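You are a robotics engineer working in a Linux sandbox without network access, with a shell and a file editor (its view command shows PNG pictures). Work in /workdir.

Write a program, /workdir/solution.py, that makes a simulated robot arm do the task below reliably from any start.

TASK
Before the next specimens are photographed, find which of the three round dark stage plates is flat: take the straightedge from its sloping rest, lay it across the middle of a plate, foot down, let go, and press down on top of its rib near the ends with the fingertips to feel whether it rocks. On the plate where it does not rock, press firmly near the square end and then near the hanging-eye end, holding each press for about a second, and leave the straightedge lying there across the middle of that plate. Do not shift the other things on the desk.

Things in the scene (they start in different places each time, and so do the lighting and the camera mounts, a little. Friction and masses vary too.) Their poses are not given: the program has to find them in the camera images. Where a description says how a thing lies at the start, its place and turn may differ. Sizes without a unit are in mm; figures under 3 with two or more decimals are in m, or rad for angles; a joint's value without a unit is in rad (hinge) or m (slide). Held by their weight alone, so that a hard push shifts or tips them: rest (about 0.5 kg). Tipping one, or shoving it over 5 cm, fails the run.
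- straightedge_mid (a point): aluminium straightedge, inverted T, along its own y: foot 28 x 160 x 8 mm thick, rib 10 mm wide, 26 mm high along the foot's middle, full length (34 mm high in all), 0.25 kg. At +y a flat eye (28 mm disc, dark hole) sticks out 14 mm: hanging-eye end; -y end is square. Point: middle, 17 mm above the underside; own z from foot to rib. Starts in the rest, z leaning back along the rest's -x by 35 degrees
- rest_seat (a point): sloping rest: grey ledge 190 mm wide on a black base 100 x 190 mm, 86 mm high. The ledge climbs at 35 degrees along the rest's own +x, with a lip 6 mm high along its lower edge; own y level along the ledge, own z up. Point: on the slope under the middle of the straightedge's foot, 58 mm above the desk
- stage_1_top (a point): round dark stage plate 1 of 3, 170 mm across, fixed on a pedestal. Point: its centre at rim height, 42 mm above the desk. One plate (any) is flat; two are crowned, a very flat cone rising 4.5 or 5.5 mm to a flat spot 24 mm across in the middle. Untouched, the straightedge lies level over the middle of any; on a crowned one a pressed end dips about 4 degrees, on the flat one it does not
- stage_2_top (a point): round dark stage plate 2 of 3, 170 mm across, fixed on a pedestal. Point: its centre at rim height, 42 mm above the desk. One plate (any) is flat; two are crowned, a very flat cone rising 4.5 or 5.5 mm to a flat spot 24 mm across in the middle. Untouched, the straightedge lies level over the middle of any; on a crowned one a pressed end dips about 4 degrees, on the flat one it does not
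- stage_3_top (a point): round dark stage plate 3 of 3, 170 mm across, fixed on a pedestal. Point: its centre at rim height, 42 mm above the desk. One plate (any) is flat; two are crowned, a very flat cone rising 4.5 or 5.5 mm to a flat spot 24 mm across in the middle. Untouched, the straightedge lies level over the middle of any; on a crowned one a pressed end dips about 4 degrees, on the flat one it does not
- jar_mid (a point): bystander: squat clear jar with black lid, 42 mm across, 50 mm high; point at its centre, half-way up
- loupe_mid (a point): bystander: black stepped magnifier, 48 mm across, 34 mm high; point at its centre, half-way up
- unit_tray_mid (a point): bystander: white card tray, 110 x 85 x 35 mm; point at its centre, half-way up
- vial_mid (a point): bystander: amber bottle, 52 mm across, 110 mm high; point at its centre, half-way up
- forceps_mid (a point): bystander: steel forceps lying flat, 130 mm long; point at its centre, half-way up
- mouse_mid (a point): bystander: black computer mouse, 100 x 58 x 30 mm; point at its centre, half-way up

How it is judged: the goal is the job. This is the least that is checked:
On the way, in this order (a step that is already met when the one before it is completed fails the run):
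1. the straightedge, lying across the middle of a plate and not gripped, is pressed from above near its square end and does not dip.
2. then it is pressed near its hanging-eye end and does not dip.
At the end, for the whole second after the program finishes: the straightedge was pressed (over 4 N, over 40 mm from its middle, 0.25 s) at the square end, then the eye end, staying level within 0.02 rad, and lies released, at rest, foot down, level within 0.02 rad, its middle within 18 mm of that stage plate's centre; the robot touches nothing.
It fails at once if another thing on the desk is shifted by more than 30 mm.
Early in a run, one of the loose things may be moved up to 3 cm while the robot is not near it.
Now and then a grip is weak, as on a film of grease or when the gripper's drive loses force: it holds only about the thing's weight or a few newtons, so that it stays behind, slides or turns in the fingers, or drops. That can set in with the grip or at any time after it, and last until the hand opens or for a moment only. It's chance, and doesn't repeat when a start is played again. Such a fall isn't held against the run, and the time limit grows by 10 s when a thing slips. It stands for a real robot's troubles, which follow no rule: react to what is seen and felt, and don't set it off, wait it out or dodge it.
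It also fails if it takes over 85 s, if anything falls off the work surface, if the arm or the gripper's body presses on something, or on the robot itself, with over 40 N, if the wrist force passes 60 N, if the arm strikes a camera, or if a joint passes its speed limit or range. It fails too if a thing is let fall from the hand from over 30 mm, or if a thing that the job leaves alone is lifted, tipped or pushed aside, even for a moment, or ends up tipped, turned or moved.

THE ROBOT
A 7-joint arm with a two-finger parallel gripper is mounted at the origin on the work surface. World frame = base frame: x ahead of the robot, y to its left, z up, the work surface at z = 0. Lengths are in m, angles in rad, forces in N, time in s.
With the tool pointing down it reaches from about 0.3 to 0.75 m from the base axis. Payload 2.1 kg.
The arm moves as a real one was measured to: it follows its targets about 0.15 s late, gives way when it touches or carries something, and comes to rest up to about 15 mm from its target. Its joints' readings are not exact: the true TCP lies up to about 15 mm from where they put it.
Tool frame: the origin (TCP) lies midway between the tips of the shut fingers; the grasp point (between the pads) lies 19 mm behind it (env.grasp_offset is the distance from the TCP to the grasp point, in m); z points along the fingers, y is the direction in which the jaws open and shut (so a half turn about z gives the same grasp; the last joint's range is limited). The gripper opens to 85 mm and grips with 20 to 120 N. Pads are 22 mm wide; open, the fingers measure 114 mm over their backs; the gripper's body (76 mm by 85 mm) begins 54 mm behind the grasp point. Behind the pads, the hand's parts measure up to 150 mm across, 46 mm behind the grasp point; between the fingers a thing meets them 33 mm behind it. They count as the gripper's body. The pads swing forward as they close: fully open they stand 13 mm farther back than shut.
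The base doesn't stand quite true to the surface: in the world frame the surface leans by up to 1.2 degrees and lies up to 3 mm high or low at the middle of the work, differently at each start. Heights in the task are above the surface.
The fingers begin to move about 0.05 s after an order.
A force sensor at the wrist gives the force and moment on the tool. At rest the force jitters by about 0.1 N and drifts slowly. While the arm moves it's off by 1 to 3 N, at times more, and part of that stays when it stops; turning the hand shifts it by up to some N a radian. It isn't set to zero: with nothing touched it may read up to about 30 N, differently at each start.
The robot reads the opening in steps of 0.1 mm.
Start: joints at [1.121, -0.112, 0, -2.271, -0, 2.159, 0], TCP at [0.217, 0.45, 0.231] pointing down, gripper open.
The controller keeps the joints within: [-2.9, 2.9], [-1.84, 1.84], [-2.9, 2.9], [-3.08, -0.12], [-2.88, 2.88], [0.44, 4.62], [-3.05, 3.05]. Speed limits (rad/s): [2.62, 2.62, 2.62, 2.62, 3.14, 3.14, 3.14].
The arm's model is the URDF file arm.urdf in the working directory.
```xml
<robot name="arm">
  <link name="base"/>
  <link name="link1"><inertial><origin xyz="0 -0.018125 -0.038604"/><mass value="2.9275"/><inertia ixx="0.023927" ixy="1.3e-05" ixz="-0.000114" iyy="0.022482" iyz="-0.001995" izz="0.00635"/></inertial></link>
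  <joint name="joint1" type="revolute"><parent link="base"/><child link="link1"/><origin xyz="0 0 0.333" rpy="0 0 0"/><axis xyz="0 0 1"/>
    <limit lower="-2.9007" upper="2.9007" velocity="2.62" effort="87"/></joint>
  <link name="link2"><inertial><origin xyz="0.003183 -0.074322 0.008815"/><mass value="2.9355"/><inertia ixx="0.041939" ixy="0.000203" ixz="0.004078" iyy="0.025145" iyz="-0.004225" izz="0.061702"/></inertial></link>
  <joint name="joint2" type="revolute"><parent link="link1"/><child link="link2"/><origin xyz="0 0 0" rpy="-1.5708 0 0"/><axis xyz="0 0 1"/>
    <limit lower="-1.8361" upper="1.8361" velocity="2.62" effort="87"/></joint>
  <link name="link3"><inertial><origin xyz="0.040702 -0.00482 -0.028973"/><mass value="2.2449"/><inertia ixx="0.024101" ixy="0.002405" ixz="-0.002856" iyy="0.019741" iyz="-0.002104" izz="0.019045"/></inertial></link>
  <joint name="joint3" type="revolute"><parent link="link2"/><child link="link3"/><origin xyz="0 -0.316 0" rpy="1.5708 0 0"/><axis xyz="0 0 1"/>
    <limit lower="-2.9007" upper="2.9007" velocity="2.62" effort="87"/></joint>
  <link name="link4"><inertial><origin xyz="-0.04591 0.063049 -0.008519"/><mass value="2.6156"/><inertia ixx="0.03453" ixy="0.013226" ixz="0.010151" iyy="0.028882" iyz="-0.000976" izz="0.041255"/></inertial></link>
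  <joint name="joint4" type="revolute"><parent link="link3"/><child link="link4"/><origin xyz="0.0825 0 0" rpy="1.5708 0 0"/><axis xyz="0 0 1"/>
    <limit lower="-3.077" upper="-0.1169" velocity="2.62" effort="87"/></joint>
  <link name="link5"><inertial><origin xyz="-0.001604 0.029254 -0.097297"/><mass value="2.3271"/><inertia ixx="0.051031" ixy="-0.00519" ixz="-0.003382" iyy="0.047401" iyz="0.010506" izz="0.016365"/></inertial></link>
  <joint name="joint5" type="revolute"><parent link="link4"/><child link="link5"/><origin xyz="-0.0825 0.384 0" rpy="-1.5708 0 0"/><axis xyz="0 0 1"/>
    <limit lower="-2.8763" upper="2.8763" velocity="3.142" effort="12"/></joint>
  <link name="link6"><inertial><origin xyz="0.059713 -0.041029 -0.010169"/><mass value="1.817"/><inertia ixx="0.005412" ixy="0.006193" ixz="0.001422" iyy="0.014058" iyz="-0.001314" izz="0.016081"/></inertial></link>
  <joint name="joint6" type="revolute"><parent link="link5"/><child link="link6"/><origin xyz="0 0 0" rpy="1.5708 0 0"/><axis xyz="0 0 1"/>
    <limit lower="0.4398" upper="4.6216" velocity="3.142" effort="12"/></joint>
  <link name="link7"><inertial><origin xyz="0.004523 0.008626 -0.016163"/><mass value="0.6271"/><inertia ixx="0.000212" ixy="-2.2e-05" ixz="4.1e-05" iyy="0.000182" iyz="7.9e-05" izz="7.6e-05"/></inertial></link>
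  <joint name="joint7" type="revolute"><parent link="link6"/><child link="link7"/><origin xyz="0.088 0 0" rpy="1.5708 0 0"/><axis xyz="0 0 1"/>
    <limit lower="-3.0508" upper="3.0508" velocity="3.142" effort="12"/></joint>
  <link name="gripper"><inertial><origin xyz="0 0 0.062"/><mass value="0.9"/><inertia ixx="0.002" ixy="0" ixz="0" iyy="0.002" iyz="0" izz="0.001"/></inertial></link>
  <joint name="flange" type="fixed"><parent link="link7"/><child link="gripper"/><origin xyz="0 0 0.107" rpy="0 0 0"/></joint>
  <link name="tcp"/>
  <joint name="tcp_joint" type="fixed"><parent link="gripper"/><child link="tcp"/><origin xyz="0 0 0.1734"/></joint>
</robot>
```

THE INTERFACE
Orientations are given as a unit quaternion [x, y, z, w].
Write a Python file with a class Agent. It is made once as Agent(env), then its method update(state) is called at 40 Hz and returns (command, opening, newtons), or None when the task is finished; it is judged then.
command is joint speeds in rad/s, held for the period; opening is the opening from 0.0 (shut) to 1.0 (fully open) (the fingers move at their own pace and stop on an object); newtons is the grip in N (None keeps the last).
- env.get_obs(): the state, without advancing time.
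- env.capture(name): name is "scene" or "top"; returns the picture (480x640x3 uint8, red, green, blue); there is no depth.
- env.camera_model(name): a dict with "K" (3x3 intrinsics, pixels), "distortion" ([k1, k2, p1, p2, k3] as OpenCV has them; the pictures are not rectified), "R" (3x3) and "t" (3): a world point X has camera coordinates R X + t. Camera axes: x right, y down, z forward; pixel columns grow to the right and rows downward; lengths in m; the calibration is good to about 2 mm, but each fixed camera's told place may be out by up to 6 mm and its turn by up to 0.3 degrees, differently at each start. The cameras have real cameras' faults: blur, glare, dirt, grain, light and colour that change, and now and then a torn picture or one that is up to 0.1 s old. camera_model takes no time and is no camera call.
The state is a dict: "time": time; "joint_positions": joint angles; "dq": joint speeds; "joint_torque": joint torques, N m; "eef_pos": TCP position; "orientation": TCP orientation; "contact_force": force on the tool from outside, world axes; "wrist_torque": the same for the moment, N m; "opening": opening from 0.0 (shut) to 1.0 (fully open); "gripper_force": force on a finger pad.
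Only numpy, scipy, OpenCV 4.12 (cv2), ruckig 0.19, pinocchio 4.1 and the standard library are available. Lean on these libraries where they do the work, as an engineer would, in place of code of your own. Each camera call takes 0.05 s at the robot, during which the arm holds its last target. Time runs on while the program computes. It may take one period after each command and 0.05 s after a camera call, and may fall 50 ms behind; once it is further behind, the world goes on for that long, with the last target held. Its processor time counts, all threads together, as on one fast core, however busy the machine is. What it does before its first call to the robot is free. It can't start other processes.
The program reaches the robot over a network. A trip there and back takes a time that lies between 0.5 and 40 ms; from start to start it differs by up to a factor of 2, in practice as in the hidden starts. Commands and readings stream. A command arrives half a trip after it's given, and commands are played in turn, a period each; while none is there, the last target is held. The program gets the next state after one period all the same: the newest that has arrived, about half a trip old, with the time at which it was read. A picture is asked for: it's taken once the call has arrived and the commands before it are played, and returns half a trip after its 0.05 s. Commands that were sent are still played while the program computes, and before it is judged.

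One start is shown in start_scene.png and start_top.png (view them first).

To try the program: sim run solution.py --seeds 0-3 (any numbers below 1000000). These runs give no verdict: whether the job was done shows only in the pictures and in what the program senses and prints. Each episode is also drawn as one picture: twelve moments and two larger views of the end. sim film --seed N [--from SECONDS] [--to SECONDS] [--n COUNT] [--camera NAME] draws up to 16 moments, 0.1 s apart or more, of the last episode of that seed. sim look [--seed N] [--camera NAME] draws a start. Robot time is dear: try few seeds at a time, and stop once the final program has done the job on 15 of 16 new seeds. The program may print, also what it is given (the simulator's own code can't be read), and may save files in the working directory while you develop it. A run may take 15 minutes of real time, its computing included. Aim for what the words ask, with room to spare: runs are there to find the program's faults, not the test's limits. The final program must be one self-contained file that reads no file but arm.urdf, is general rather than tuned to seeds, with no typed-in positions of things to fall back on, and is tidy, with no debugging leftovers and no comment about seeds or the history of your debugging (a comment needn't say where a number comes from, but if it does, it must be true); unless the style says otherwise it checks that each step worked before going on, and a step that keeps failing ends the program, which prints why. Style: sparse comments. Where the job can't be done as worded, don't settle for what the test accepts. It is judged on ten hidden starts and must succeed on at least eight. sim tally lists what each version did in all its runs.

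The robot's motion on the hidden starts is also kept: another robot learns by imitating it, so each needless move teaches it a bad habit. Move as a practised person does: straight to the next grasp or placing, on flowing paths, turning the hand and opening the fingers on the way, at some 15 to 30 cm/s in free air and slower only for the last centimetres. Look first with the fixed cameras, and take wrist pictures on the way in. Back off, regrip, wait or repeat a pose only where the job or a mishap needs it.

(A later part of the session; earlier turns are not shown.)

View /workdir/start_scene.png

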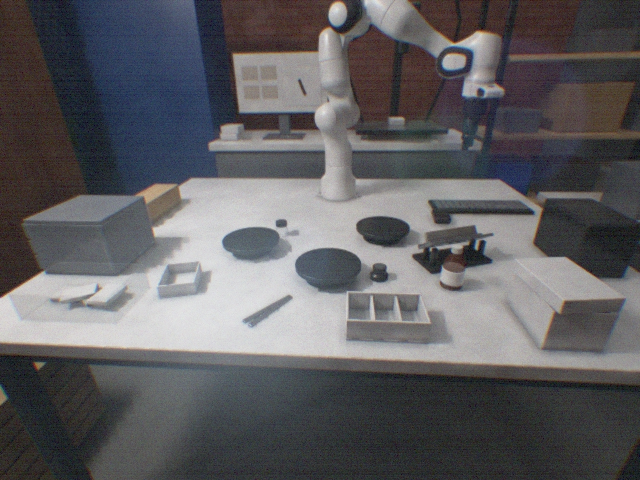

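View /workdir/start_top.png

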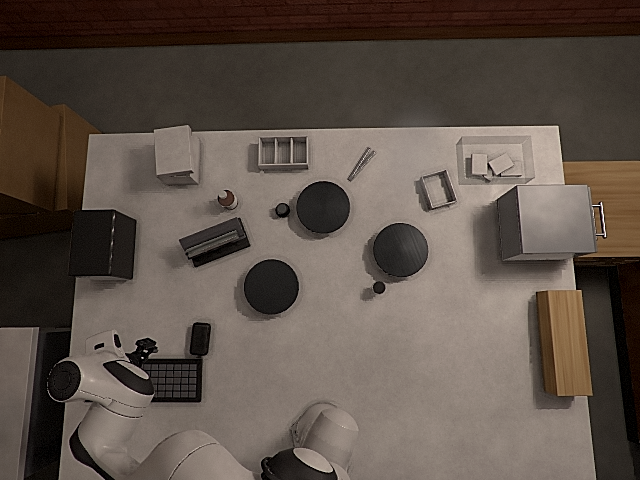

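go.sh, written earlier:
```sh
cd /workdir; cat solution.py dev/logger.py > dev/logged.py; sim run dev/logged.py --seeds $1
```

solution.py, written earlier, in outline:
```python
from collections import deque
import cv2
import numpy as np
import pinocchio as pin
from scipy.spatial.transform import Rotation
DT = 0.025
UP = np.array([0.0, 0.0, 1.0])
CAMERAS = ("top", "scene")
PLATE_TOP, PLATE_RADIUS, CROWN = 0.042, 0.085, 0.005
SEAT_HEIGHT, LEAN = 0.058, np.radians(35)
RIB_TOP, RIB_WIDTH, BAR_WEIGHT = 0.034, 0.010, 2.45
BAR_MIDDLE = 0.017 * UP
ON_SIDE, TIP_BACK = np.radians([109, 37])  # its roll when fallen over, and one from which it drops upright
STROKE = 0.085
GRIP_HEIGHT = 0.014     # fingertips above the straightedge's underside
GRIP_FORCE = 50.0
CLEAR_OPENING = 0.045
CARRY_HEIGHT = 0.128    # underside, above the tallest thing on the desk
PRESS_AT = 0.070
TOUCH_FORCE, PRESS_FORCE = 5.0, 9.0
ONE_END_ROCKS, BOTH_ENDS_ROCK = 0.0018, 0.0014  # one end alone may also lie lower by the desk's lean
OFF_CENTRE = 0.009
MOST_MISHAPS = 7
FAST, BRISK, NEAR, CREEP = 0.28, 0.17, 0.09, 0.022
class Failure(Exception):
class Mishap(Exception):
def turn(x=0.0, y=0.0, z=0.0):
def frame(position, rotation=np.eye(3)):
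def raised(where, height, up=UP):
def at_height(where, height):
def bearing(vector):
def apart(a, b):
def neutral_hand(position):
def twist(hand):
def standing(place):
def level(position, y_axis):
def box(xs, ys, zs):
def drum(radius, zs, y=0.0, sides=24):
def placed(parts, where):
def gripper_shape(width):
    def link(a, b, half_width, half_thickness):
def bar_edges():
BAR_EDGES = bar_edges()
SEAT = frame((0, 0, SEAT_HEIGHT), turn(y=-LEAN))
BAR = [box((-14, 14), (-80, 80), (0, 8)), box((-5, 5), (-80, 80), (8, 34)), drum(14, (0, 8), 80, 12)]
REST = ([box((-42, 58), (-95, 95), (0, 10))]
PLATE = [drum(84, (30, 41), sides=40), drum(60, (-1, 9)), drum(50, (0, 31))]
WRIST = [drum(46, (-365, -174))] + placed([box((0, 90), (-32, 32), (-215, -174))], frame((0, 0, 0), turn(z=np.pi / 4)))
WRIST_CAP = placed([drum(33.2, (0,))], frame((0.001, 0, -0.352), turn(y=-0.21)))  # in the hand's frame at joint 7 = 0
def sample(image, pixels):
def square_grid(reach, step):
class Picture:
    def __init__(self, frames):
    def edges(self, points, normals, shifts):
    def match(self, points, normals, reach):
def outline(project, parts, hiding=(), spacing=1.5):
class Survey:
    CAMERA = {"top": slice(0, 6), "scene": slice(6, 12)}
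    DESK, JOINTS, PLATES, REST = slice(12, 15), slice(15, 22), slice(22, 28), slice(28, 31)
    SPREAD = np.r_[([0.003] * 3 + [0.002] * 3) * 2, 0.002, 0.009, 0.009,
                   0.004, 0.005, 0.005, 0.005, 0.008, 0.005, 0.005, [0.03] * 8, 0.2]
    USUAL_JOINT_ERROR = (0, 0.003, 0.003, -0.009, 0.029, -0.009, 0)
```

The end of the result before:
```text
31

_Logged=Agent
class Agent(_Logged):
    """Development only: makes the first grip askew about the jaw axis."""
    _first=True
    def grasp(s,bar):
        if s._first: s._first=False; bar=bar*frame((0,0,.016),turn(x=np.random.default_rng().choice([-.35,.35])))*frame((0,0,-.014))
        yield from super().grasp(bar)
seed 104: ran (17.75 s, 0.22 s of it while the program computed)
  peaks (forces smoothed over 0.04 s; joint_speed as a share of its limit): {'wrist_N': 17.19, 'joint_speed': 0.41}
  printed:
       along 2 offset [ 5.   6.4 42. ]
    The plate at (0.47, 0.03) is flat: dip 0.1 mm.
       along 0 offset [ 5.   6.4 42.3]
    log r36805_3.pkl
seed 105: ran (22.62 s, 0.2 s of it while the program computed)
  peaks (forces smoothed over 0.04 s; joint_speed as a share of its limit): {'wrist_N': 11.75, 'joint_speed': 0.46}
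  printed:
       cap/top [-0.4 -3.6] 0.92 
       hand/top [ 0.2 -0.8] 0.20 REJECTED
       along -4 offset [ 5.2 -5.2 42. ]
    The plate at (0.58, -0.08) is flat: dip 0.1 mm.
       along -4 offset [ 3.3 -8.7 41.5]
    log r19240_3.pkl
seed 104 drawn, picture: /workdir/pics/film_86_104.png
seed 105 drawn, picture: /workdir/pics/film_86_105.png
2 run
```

```bash
cd /workdir && python3 dev/pl.py r36805_3 4 17 2>&1 | tail -3; cat dev/pl.py | head -30
```

View /workdir/pics/film_86_104.png

```text
4.02 grasp/grasp/close; 4.09 lay_on/carry/land/move; 6.24 lay_on/carry/land/settle/bear; 6.54 lay_on/carry/move; 8.34 lay_on/carry/bear; 8.64 lay_on/release/wait; 8.74 lay_on/move; 9.29 lay_on/wait; 9.39 press_ends/wait; 9.66 press_ends/land/move; 10.31 press_ends/land/settle/bear; 10.46 press_ends/land/move; 11.66 press_ends/land/settle/bear; 11.81 press_ends/bear; 12.81 press_ends/land/move; 14.33 press_ends/land/settle/bear; 14.53 press_ends/bear; 15.53 move; 16.28 ; 
cpu [(9.4, 0.032), (16.3, 0.023)]
import sys;sys.path.insert(0,'dev')
from plot import *; import pickle, pinocchio as pin
d=pickle.load(open('dev/data/'+sys.argv[1]+'.pkl','rb')); a,b=map(float,sys.argv[2:4]) if len(sys.argv)>2 else (0,999)
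L=[l for l in d['log'] if a<=l['time']<=b]; A=lambda k:np.array([l[k] for l in L]); t=A('time'); pm,pr=A('pm'),A('pr'); dl=np.concatenate([pr[:1]]*4+[pr[:-4]])
ang=np.array([pin.log3(x[:3,:3]@y[:3,:3].T) for x,y in zip(pm,dl)])*57.3
v=np.linalg.norm(np.gradient(A('eef_pos'),axis=0),axis=1)/np.gradient(t)
plot('dev/p.png',t,[('z mm',1e3*np.c_[pm[:,2,3],pr[:,2,3]].clip(0,.16)),('err mm',1e3*(pm-dl)[:,:3,3].clip(-.008,.008)),('ang',ang.clip(-3,3)),('F',A('contact_force')-d['log'][0]['contact_force']),('push',A('push')),('v',v),('cmd',np.gradient(A('qt'),axis=0)/.025),('open mm, grip',np.c_[A('opening')*85,A('op')*1e3,A('gripper_force')])],H=190)
p=None
for l in L:
    if l['tag']!=p: p=l['tag']; print(round(l['time'],2),p,end='; ')
print('\ncpu',[(round(l['time'],1),round(l['cpu'],3)) for l in L if l['cpu']>.02])
```

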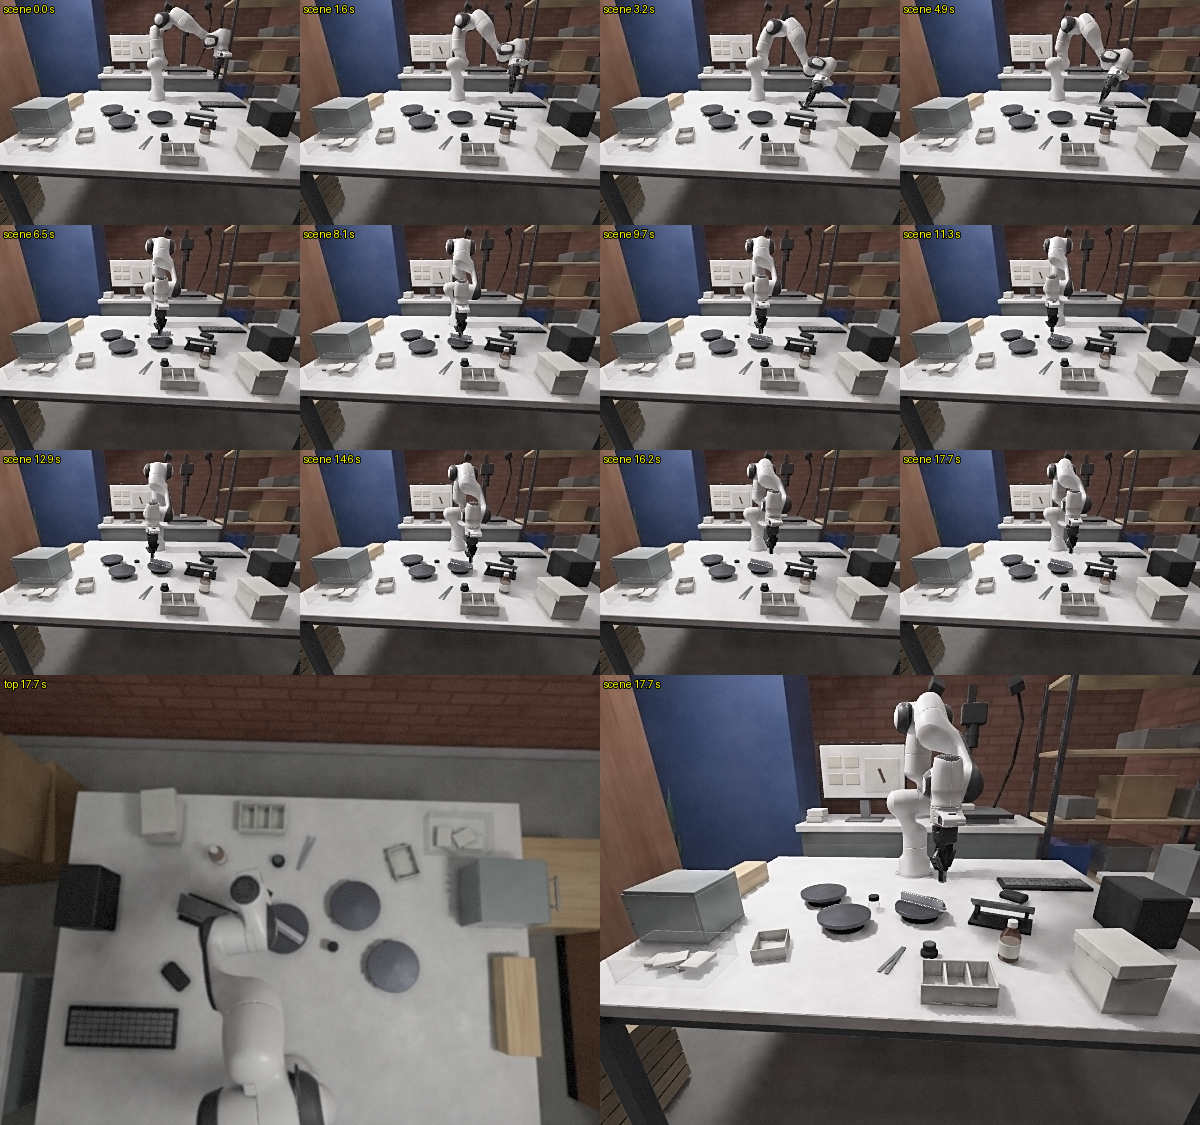

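```bash
cd /workdir && cat > dev/relay.py <<'E'

_Logged=Agent
class Agent(_Logged):
    """Development only: forces one re-lay on the same plate."""
    _n=0
    def lay_on(s,plate):
        global OFF_CENTRE
        s._n+=1; OFF_CENTRE=1e-5 if s._n==1 else 0.009
        return (yield from super().lay_on(plate))
E
cat solution.py dev/logger.py dev/relay.py > dev/relayed.py; sim run dev/relayed.py --seeds 104 && f=$(ls -t dev/data/r*.pkl | head -1) && python3 dev/pl.py $(basename $f .pkl) 3 17
```

View /workdir/dev/p.png

```text
seed 104: ran (19.74 s, 0.16 s of it while the program computed)
  peaks (forces smoothed over 0.04 s; joint_speed as a share of its limit): {'wrist_N': 9.16, 'joint_speed': 0.39}
  printed:
       along 4 offset [ 1.1  3.8 42. ]
    Mishap: the straightedge lies off the plate's middle
       along 2 offset [ 1.  2. 42.]
    The plate at (0.47, 0.03) is flat: dip 0.1 mm.
       along 0 offset [ 1.   2.  42.7]
    log r36805_4.pkl
seed 104 drawn, picture: /workdir/pics/film_87_104.png
1 run
3.01 grasp/move; 3.53 grasp/close; 3.91 lay_on/lay_on/carry/land/move; 6.83 lay_on/lay_on/carry/land/settle/bear; 6.98 lay_on/lay_on/release/wait; 7.08 lay_on/lay_on/move; 7.63 lay_on/lay_on/wait; 7.73 grasp/move; 8.62 grasp/close; 9.0 lay_on/lay_on/carry/land/move; 10.5 lay_on/lay_on/carry/land/settle/bear; 10.65 lay_on/lay_on/release/wait; 10.75 lay_on/lay_on/move; 11.32 lay_on/lay_on/wait; 11.43 press_ends/wait; 11.69 press_ends/land/move; 12.32 press_ends/land/settle/bear; 12.47 press_ends/land/move; 13.62 press_ends/land/settle/bear; 13.79 press_ends/bear; 14.79 press_ends/land/move; 16.34 press_ends/land/settle/bear; 16.52 press_ends/bear; 
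cpu [(7.7, 0.044), (11.4, 0.038)]
```

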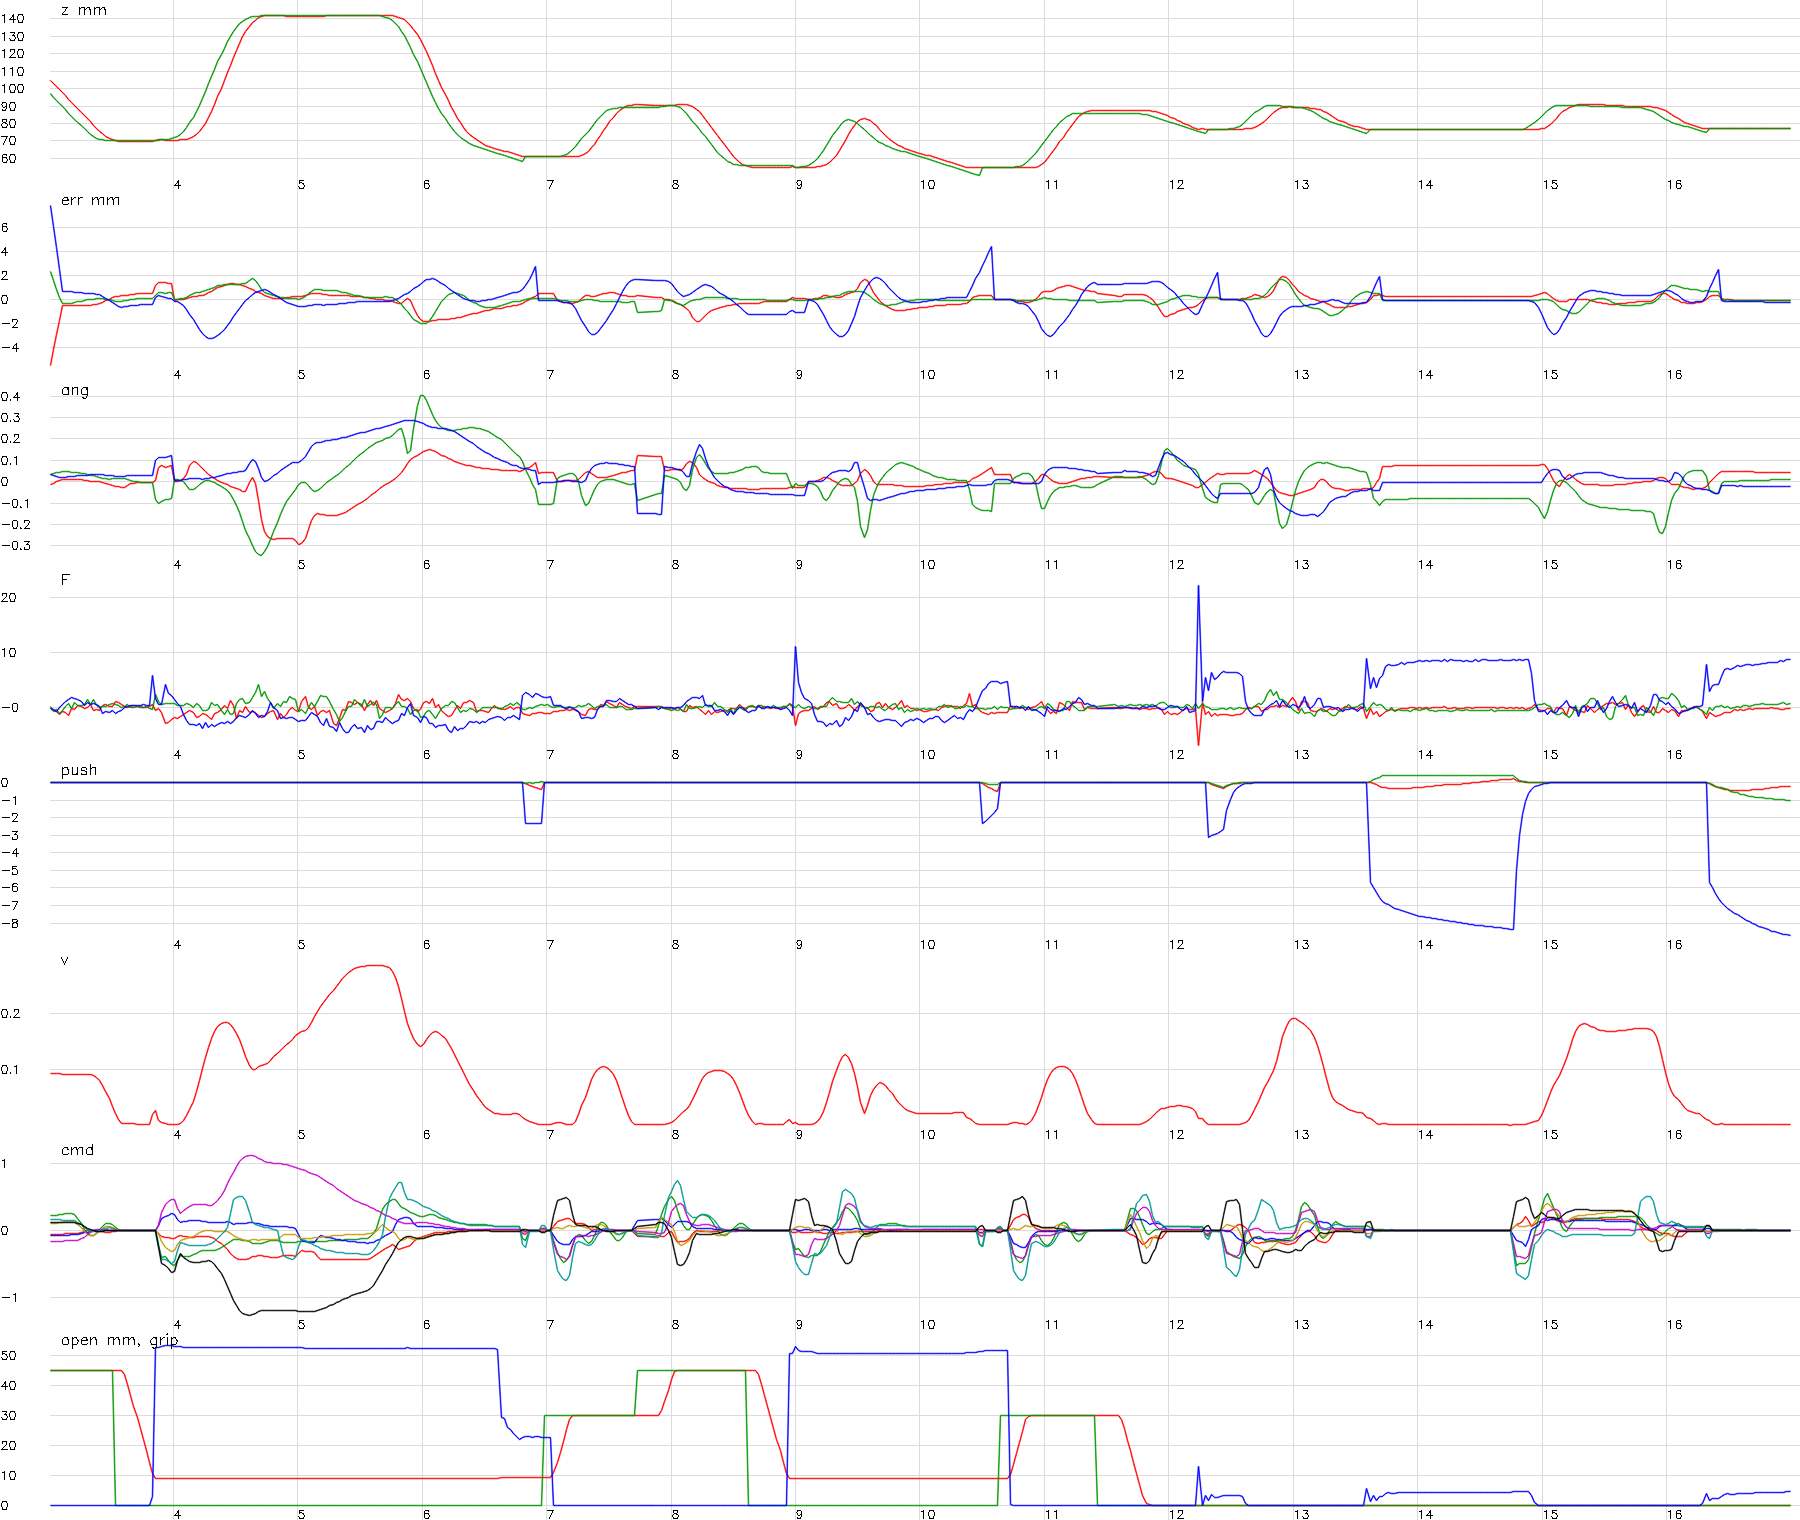

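```bash
cd /workdir && md5sum solution.py && sim run solution.py --seeds 200-203
```

```text
f264532522e0ddc590b0003811f565df  solution.py
seed 200: ran (16.63 s, 0.17 s of it while the program computed)
  peaks (forces smoothed over 0.04 s; joint_speed as a share of its limit): {'wrist_N': 9.13, 'joint_speed': 0.39}
  printed:
    The plate at (0.55, 0.05) is flat: dip 0.1 mm.
seed 201: ran (34.23 s, 0.2 s of it while the program computed)
  peaks (forces smoothed over 0.04 s; joint_speed as a share of its limit): {'wrist_N': 8.76, 'joint_speed': 0.39}
  printed:
    The plate at (0.65, -0.08) is crowned: dip 3.5 mm.
    The plate at (0.50, 0.14) is crowned: dip 4.5 mm.
    The plate at (0.51, 0.33) is flat: dip 0.1 mm.
seed 202: ran (26.83 s, 0.2 s of it while the program computed)
  peaks (forces smoothed over 0.04 s; joint_speed as a share of its limit): {'wrist_N': 9.53, 'joint_speed': 0.43}
  printed:
    The plate at (0.42, 0.13) is crowned: dip 3.6 mm.
    The plate at (0.64, -0.11) is flat: dip 0.2 mm.
seed 203: ran (39.05 s, 0.15 s of it while the program computed)
  peaks (forces smoothed over 0.04 s; joint_speed as a share of its limit): {'wrist_N': 9.09, 'joint_speed': 0.46}
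  printed:
    The plate at (0.50, -0.03) is crowned: dip 4.0 mm.
    Mishap: the straightedge stayed behind
    The plate at (0.70, -0.07) is crowned: dip 4.4 mm.
    Mishap: the straightedge stayed behind
    The plate at (0.47, 0.32) is flat: dip 0.2 mm.
seed 200 drawn, picture: /workdir/pics/film_91_200.png
seed 201 drawn, picture: /workdir/pics/film_91_201.png
seed 202 drawn, picture: /workdir/pics/film_91_202.png
seed 203 drawn, picture: /workdir/pics/film_91_203.png
4 run
```

View /workdir/pics/film_91_203.png

```bash
cd /workdir && cat > dev/ends.py <<'E'
import sys,glob,cv2,numpy as np
rows=[]
for s in sys.argv[1:]:
    f=sorted(glob.glob(f'pics/film_*_{s}.png'))[-1]; im=cv2.imread(f)
    first=cv2.resize(im[:225,:300],(600,450),interpolation=cv2.INTER_CUBIC)
    r=np.hstack([first,im[675:1125,600:],im[675:1125,:600]])[70:420].copy(); cv2.putText(r,s,(5,25),0,.8,(0,255,255),2); rows.append(r)
cv2.imwrite('dev/ends.png',np.vstack(rows))
E
python3 dev/ends.py 200 201 202 203
```

View /workdir/dev/ends.png

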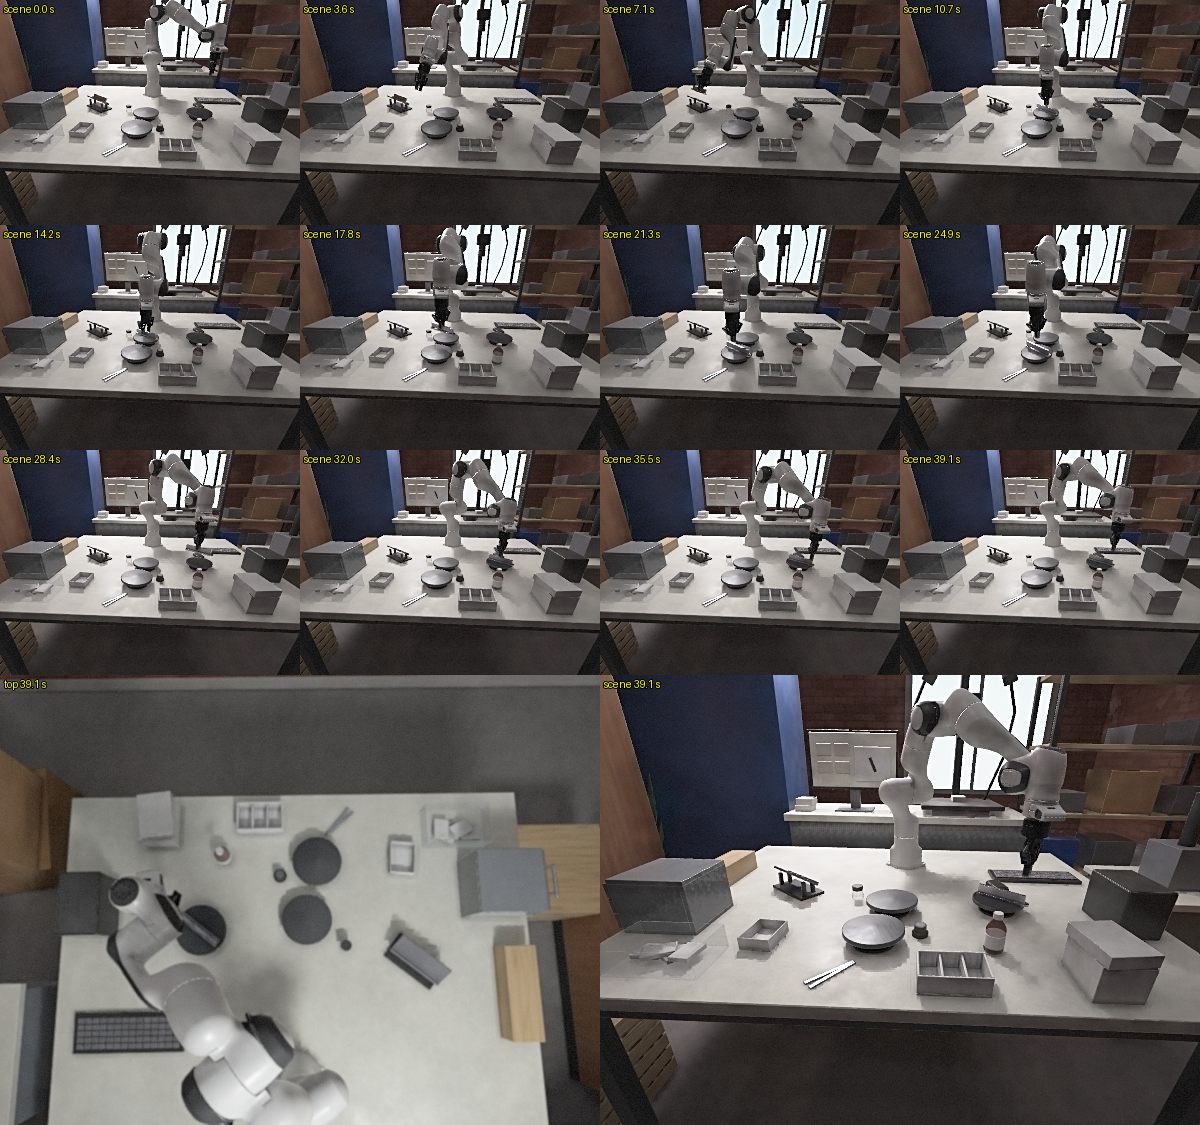

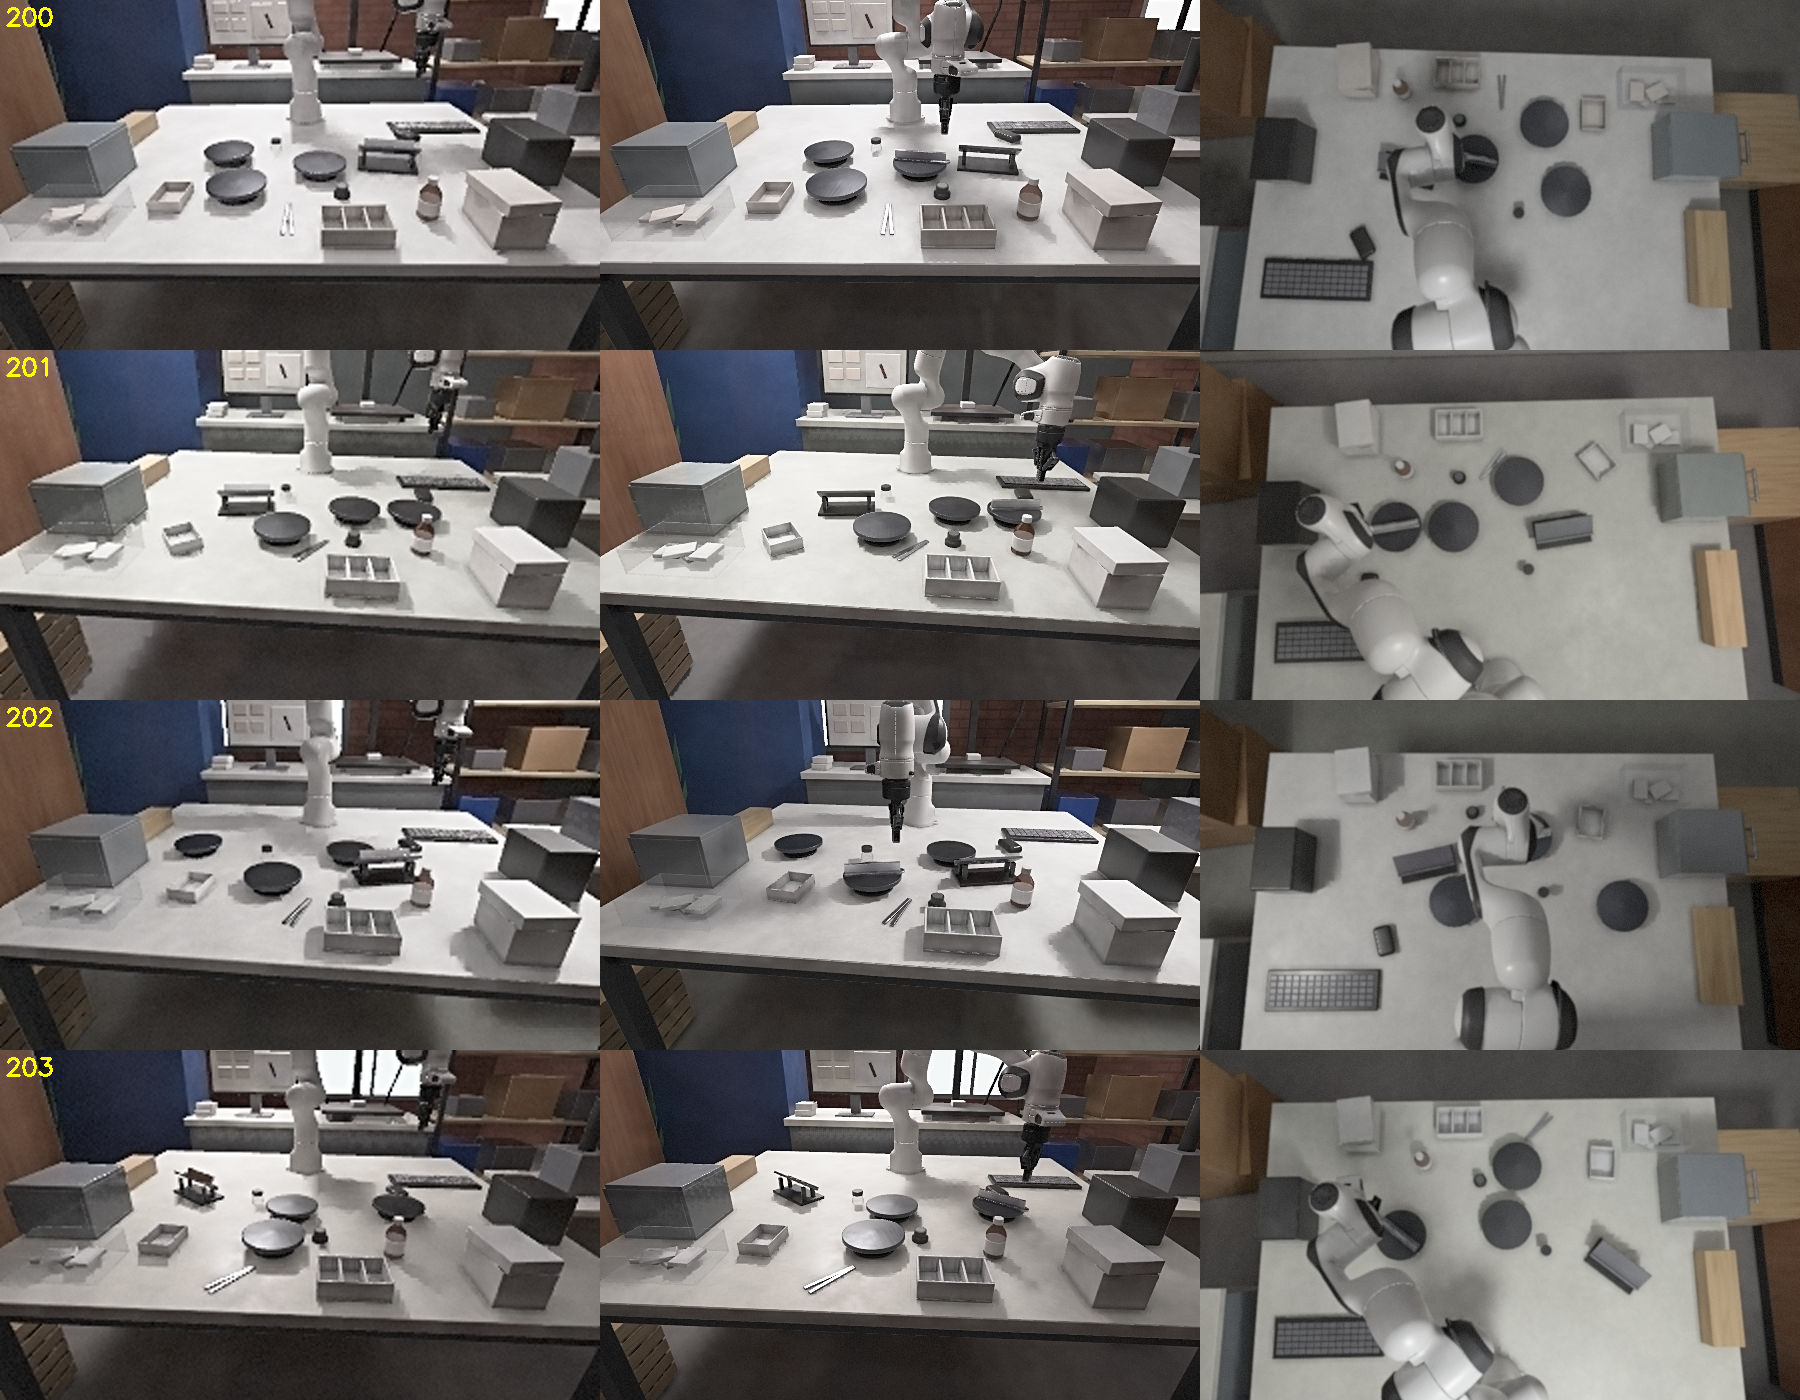

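```bash
cd /workdir && bash dev/go.sh 203 && python3 dev/qa.py 1; sim run solution.py --seeds 204-207 && python3 dev/ends.py 204 205 206 207
```

View /workdir/dev/ends.png

```text
seed 203: ran (35.18 s, 0.21 s of it while the program computed)
  peaks (forces smoothed over 0.04 s; joint_speed as a share of its limit): {'wrist_N': 9.24, 'joint_speed': 0.46}
  printed:
       plate/scene [-1.  1.] 0.21 REJECTED
       plate/scene [-0.8  0.8] 0.25 REJECTED
       along -10 offset [-5.2 -7.3 42. ]
    The plate at (0.50, -0.03) is crowned: dip 4.4 mm.
       along 8 offset [ 5.2  5.8 42. ]
    The plate at (0.70, -0.07) is crowned: dip 4.0 mm.
       along 2 offset [ 3.7  3.5 42. ]
    The plate at (0.47, 0.32) is flat: dip 0.2 mm.
       along 2 offset [ 4.9  5.1 44. ]
    log r24611_0.pkl
seed 203 drawn, picture: /workdir/pics/film_92_203.png
1 run
r24611_0 pull [-0.1  0.1  0. ] tip height 12.4 press(s,N,side,lat) [1.3 8.4 3.1 0.4 1.4 8.1 2.6 0.3] rest px [-0.  -0.4 -0.4 -0. ]
seed 204: ran (26.12 s, 0.17 s of it while the program computed)
  peaks (forces smoothed over 0.04 s; joint_speed as a share of its limit): {'wrist_N': 9.49, 'joint_speed': 0.38}
  printed:
    The plate at (0.48, -0.14) is crowned: dip 3.9 mm.
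    The plate at (0.45, 0.12) is flat: dip 0.1 mm.
seed 205: ran (36.11 s, 0.21 s of it while the program computed)
  peaks (forces smoothed over 0.04 s; joint_speed as a share of its limit): {'wrist_N': 9.12, 'joint_speed': 0.39}
  printed:
    The plate at (0.62, -0.05) is crowned: dip 3.4 mm.
    The plate at (0.41, 0.16) is crowned: dip 4.5 mm.
    The plate at (0.42, 0.40) is flat: dip 0.1 mm.
seed 206: ran (27.56 s, 0.19 s of it while the program computed)
  peaks (forces smoothed over 0.04 s; joint_speed as a share of its limit): {'wrist_N': 9.28, 'joint_speed': 0.39}
  printed:
    The plate at (0.62, -0.08) is crowned: dip 3.6 mm.
    The plate at (0.44, 0.16) is flat: dip 0.1 mm.
seed 207: ran (19.79 s, 0.21 s of it while the program computed)
  peaks (forces smoothed over 0.04 s; joint_speed as a share of its limit): {'wrist_N': 8.89, 'joint_speed': 0.39}
  printed:
    The plate at (0.64, -0.06) is flat: dip 0.2 mm.
seed 204 drawn, picture: /workdir/pics/film_96_204.png
seed 205 drawn, picture: /workdir/pics/film_96_205.png
seed 206 drawn, picture: /workdir/pics/film_96_206.png
seed 207 drawn, picture: /workdir/pics/film_96_207.png
4 run
```

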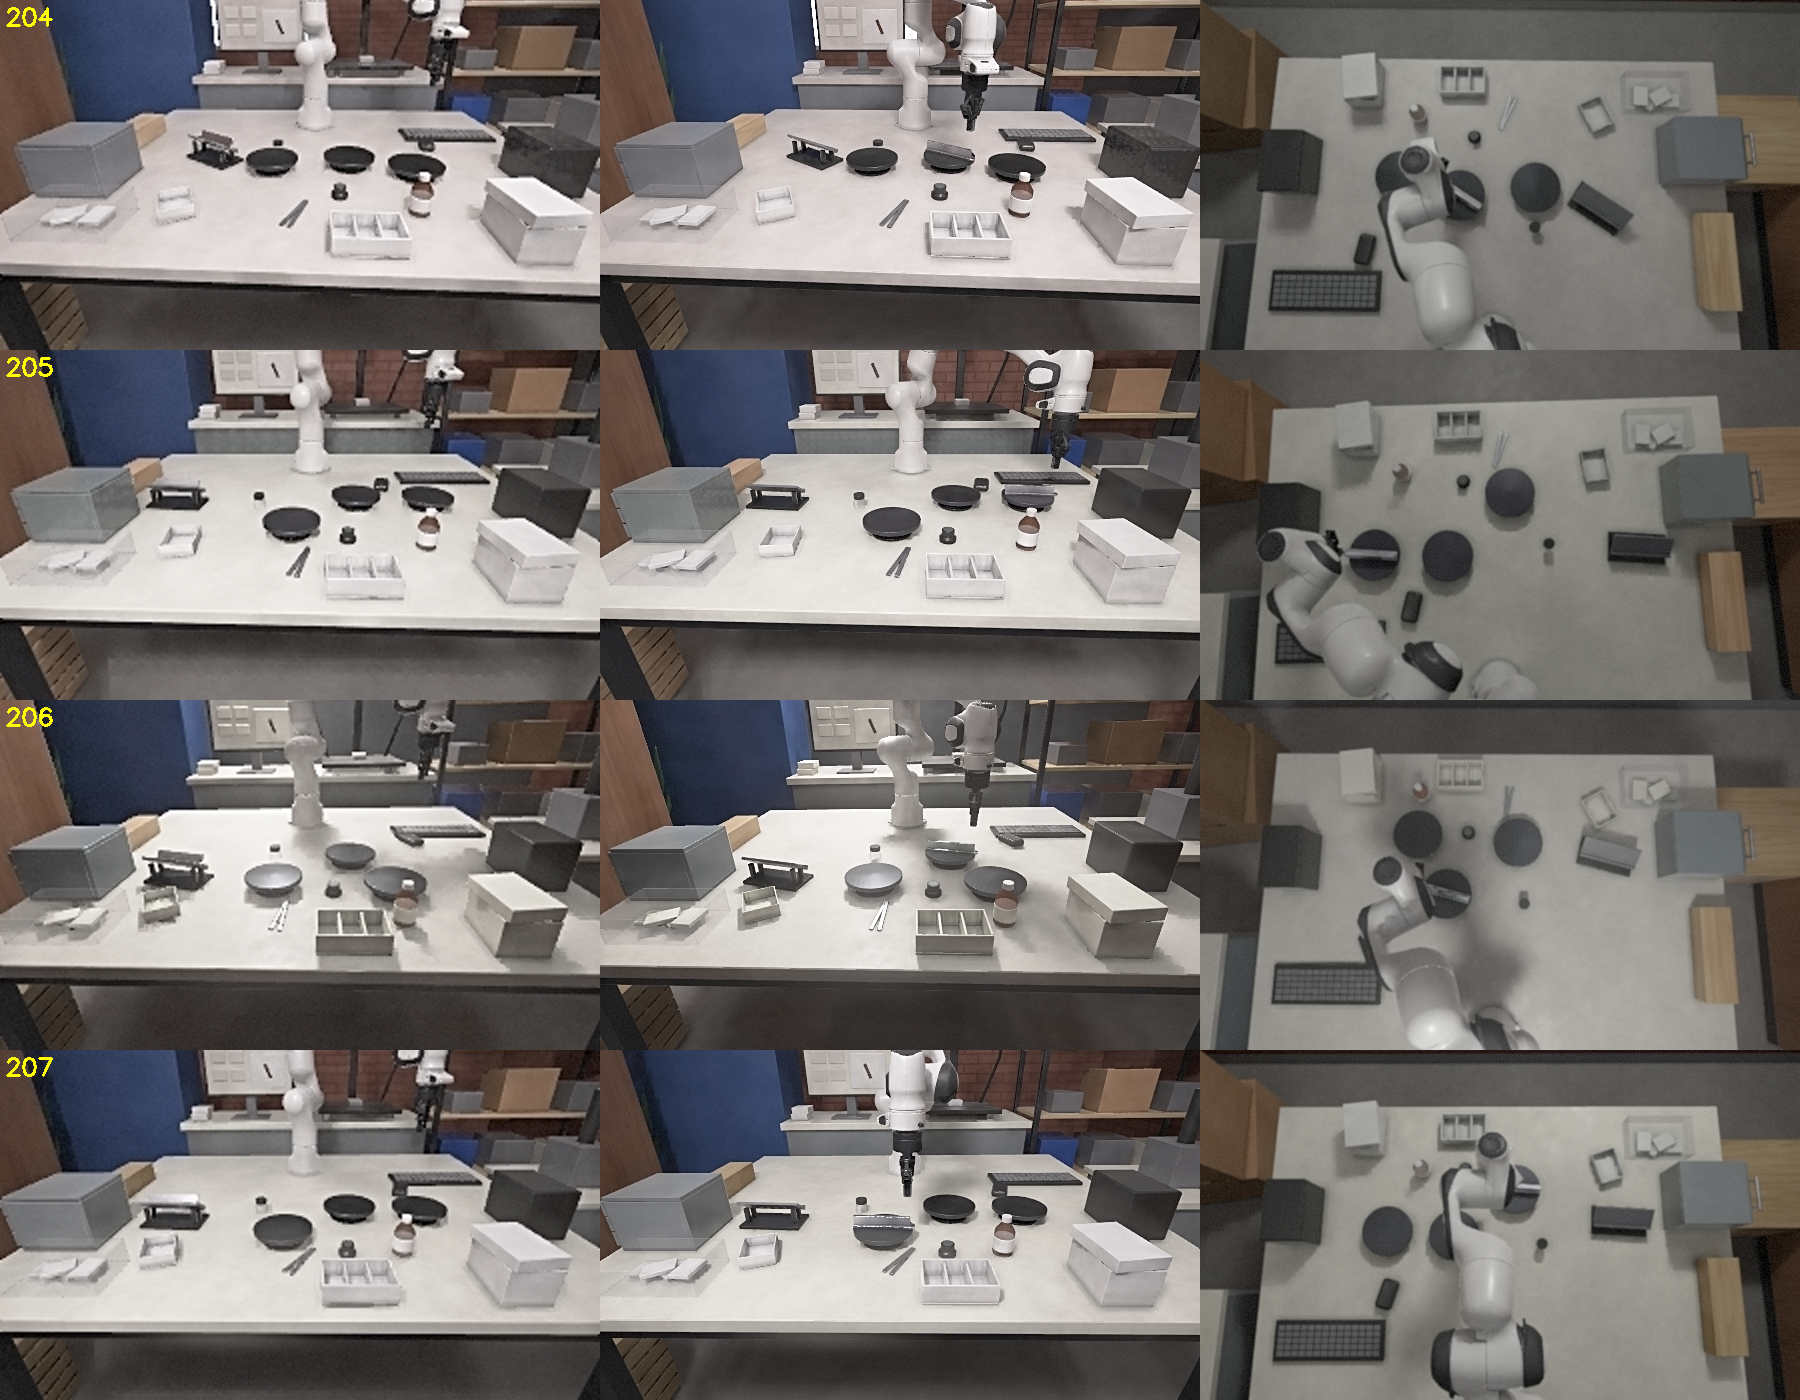

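```bash
cd /workdir && cat > dev/cen.py <<'E'
import sys,glob,os,pickle; sys.path.insert(0,'.')
from solution import *
model=pin.buildModelFromUrdf('arm.urdf')
fs=sorted(glob.glob('dev/data/r*.pkl'),key=os.path.getmtime)[-int(sys.argv[1]):]
crops=[]
for f in fs:
    d=pickle.load(open(f,'rb')); L=d['log']; P=d['pics']
    if any('search' in l['tag'] for l in L): continue
    s=Survey(model,d['cams'])
    if len(P[0]['x'])!=len(s.x): continue
    before={'scene':Picture([p['im'] for p in P if p['n']=='scene'][:3])}
    for p in P:
        if p['n']!='scene' or not p['tag'].endswith('lay_on') and 'lay_on' not in p['tag']: continue
        t=p['st']['time']; i=max(k for k,l in enumerate(L) if l['time']<=t); s.x=L[i]['x'].copy()
        j=max(k for k in range(i) if 'release' in L[k]['tag']); hand=s.hand(np.array(L[j-3]['joint_positions']))
        bar=at_height(level(hand.translation,hand.rotation[:,0]),PLATE_TOP)
        q=np.array(p['st']['joint_positions'])
        F=BarFinder(s,before,{'scene':Picture([p['im']])},placed(gripper_shape(p['st']['opening']*STROKE)+WRIST,s.hand(q)))
        al,hs=np.arange(-36,37,2)/1000,np.arange(-6,9,2)/1000
        out=[]
        for b in bar,bar*frame((0,0,0),turn(z=np.pi)):
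            pos=np.array([b.act(np.array([0,y,z])) for y in al for z in hs]); sc=F.scores(b,b.rotation[None],pos).reshape(len(al),-1).max(1)
            out.append((sc.max(),b,sc))
        _,b,sc=max(out,key=lambda o:o[1].rotation[1,1])
        print(os.path.basename(f),f'{t:5.1f} along {1e3*al[sc.argmax()]:4.0f} max {sc.max():.2f} over median {sc.max()-np.median(sc):.3f} over centre {sc.max()-sc[16:21].max():.3f}')
        if f==fs[-1]:
            pr=s.projector('scene'); c=pr(b.translation); im=cv2.resize(p['im'][int(c[1])-45:int(c[1])+25,int(c[0])-50:int(c[0])+50],None,fx=6,fy=6,interpolation=cv2.INTER_CUBIC); im2=im.copy()
            for e in pr(placed([BAR_EDGES[:,0]],b)[0]): cv2.circle(im2,tuple(((e-[int(c[0])-50,int(c[1])-45]+.5)*6).astype(int)),1,(255,0,0),-1)
            crops.append(np.vstack([im,im2])); print(np.round(sc,2))
cv2.imwrite('dev/z.png',np.hstack(crops)[...,::-1])
E
python3 dev/cen.py 30
```

View /workdir/dev/z.png

```text
Traceback (most recent call last):
  File "/workdir/dev/cen.py", line 30, in <module>
    cv2.imwrite('dev/z.png',np.hstack(crops)[...,::-1])
                            ~~~~~~~~~^^^^^^^
ValueError: need at least one array to concatenate
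```

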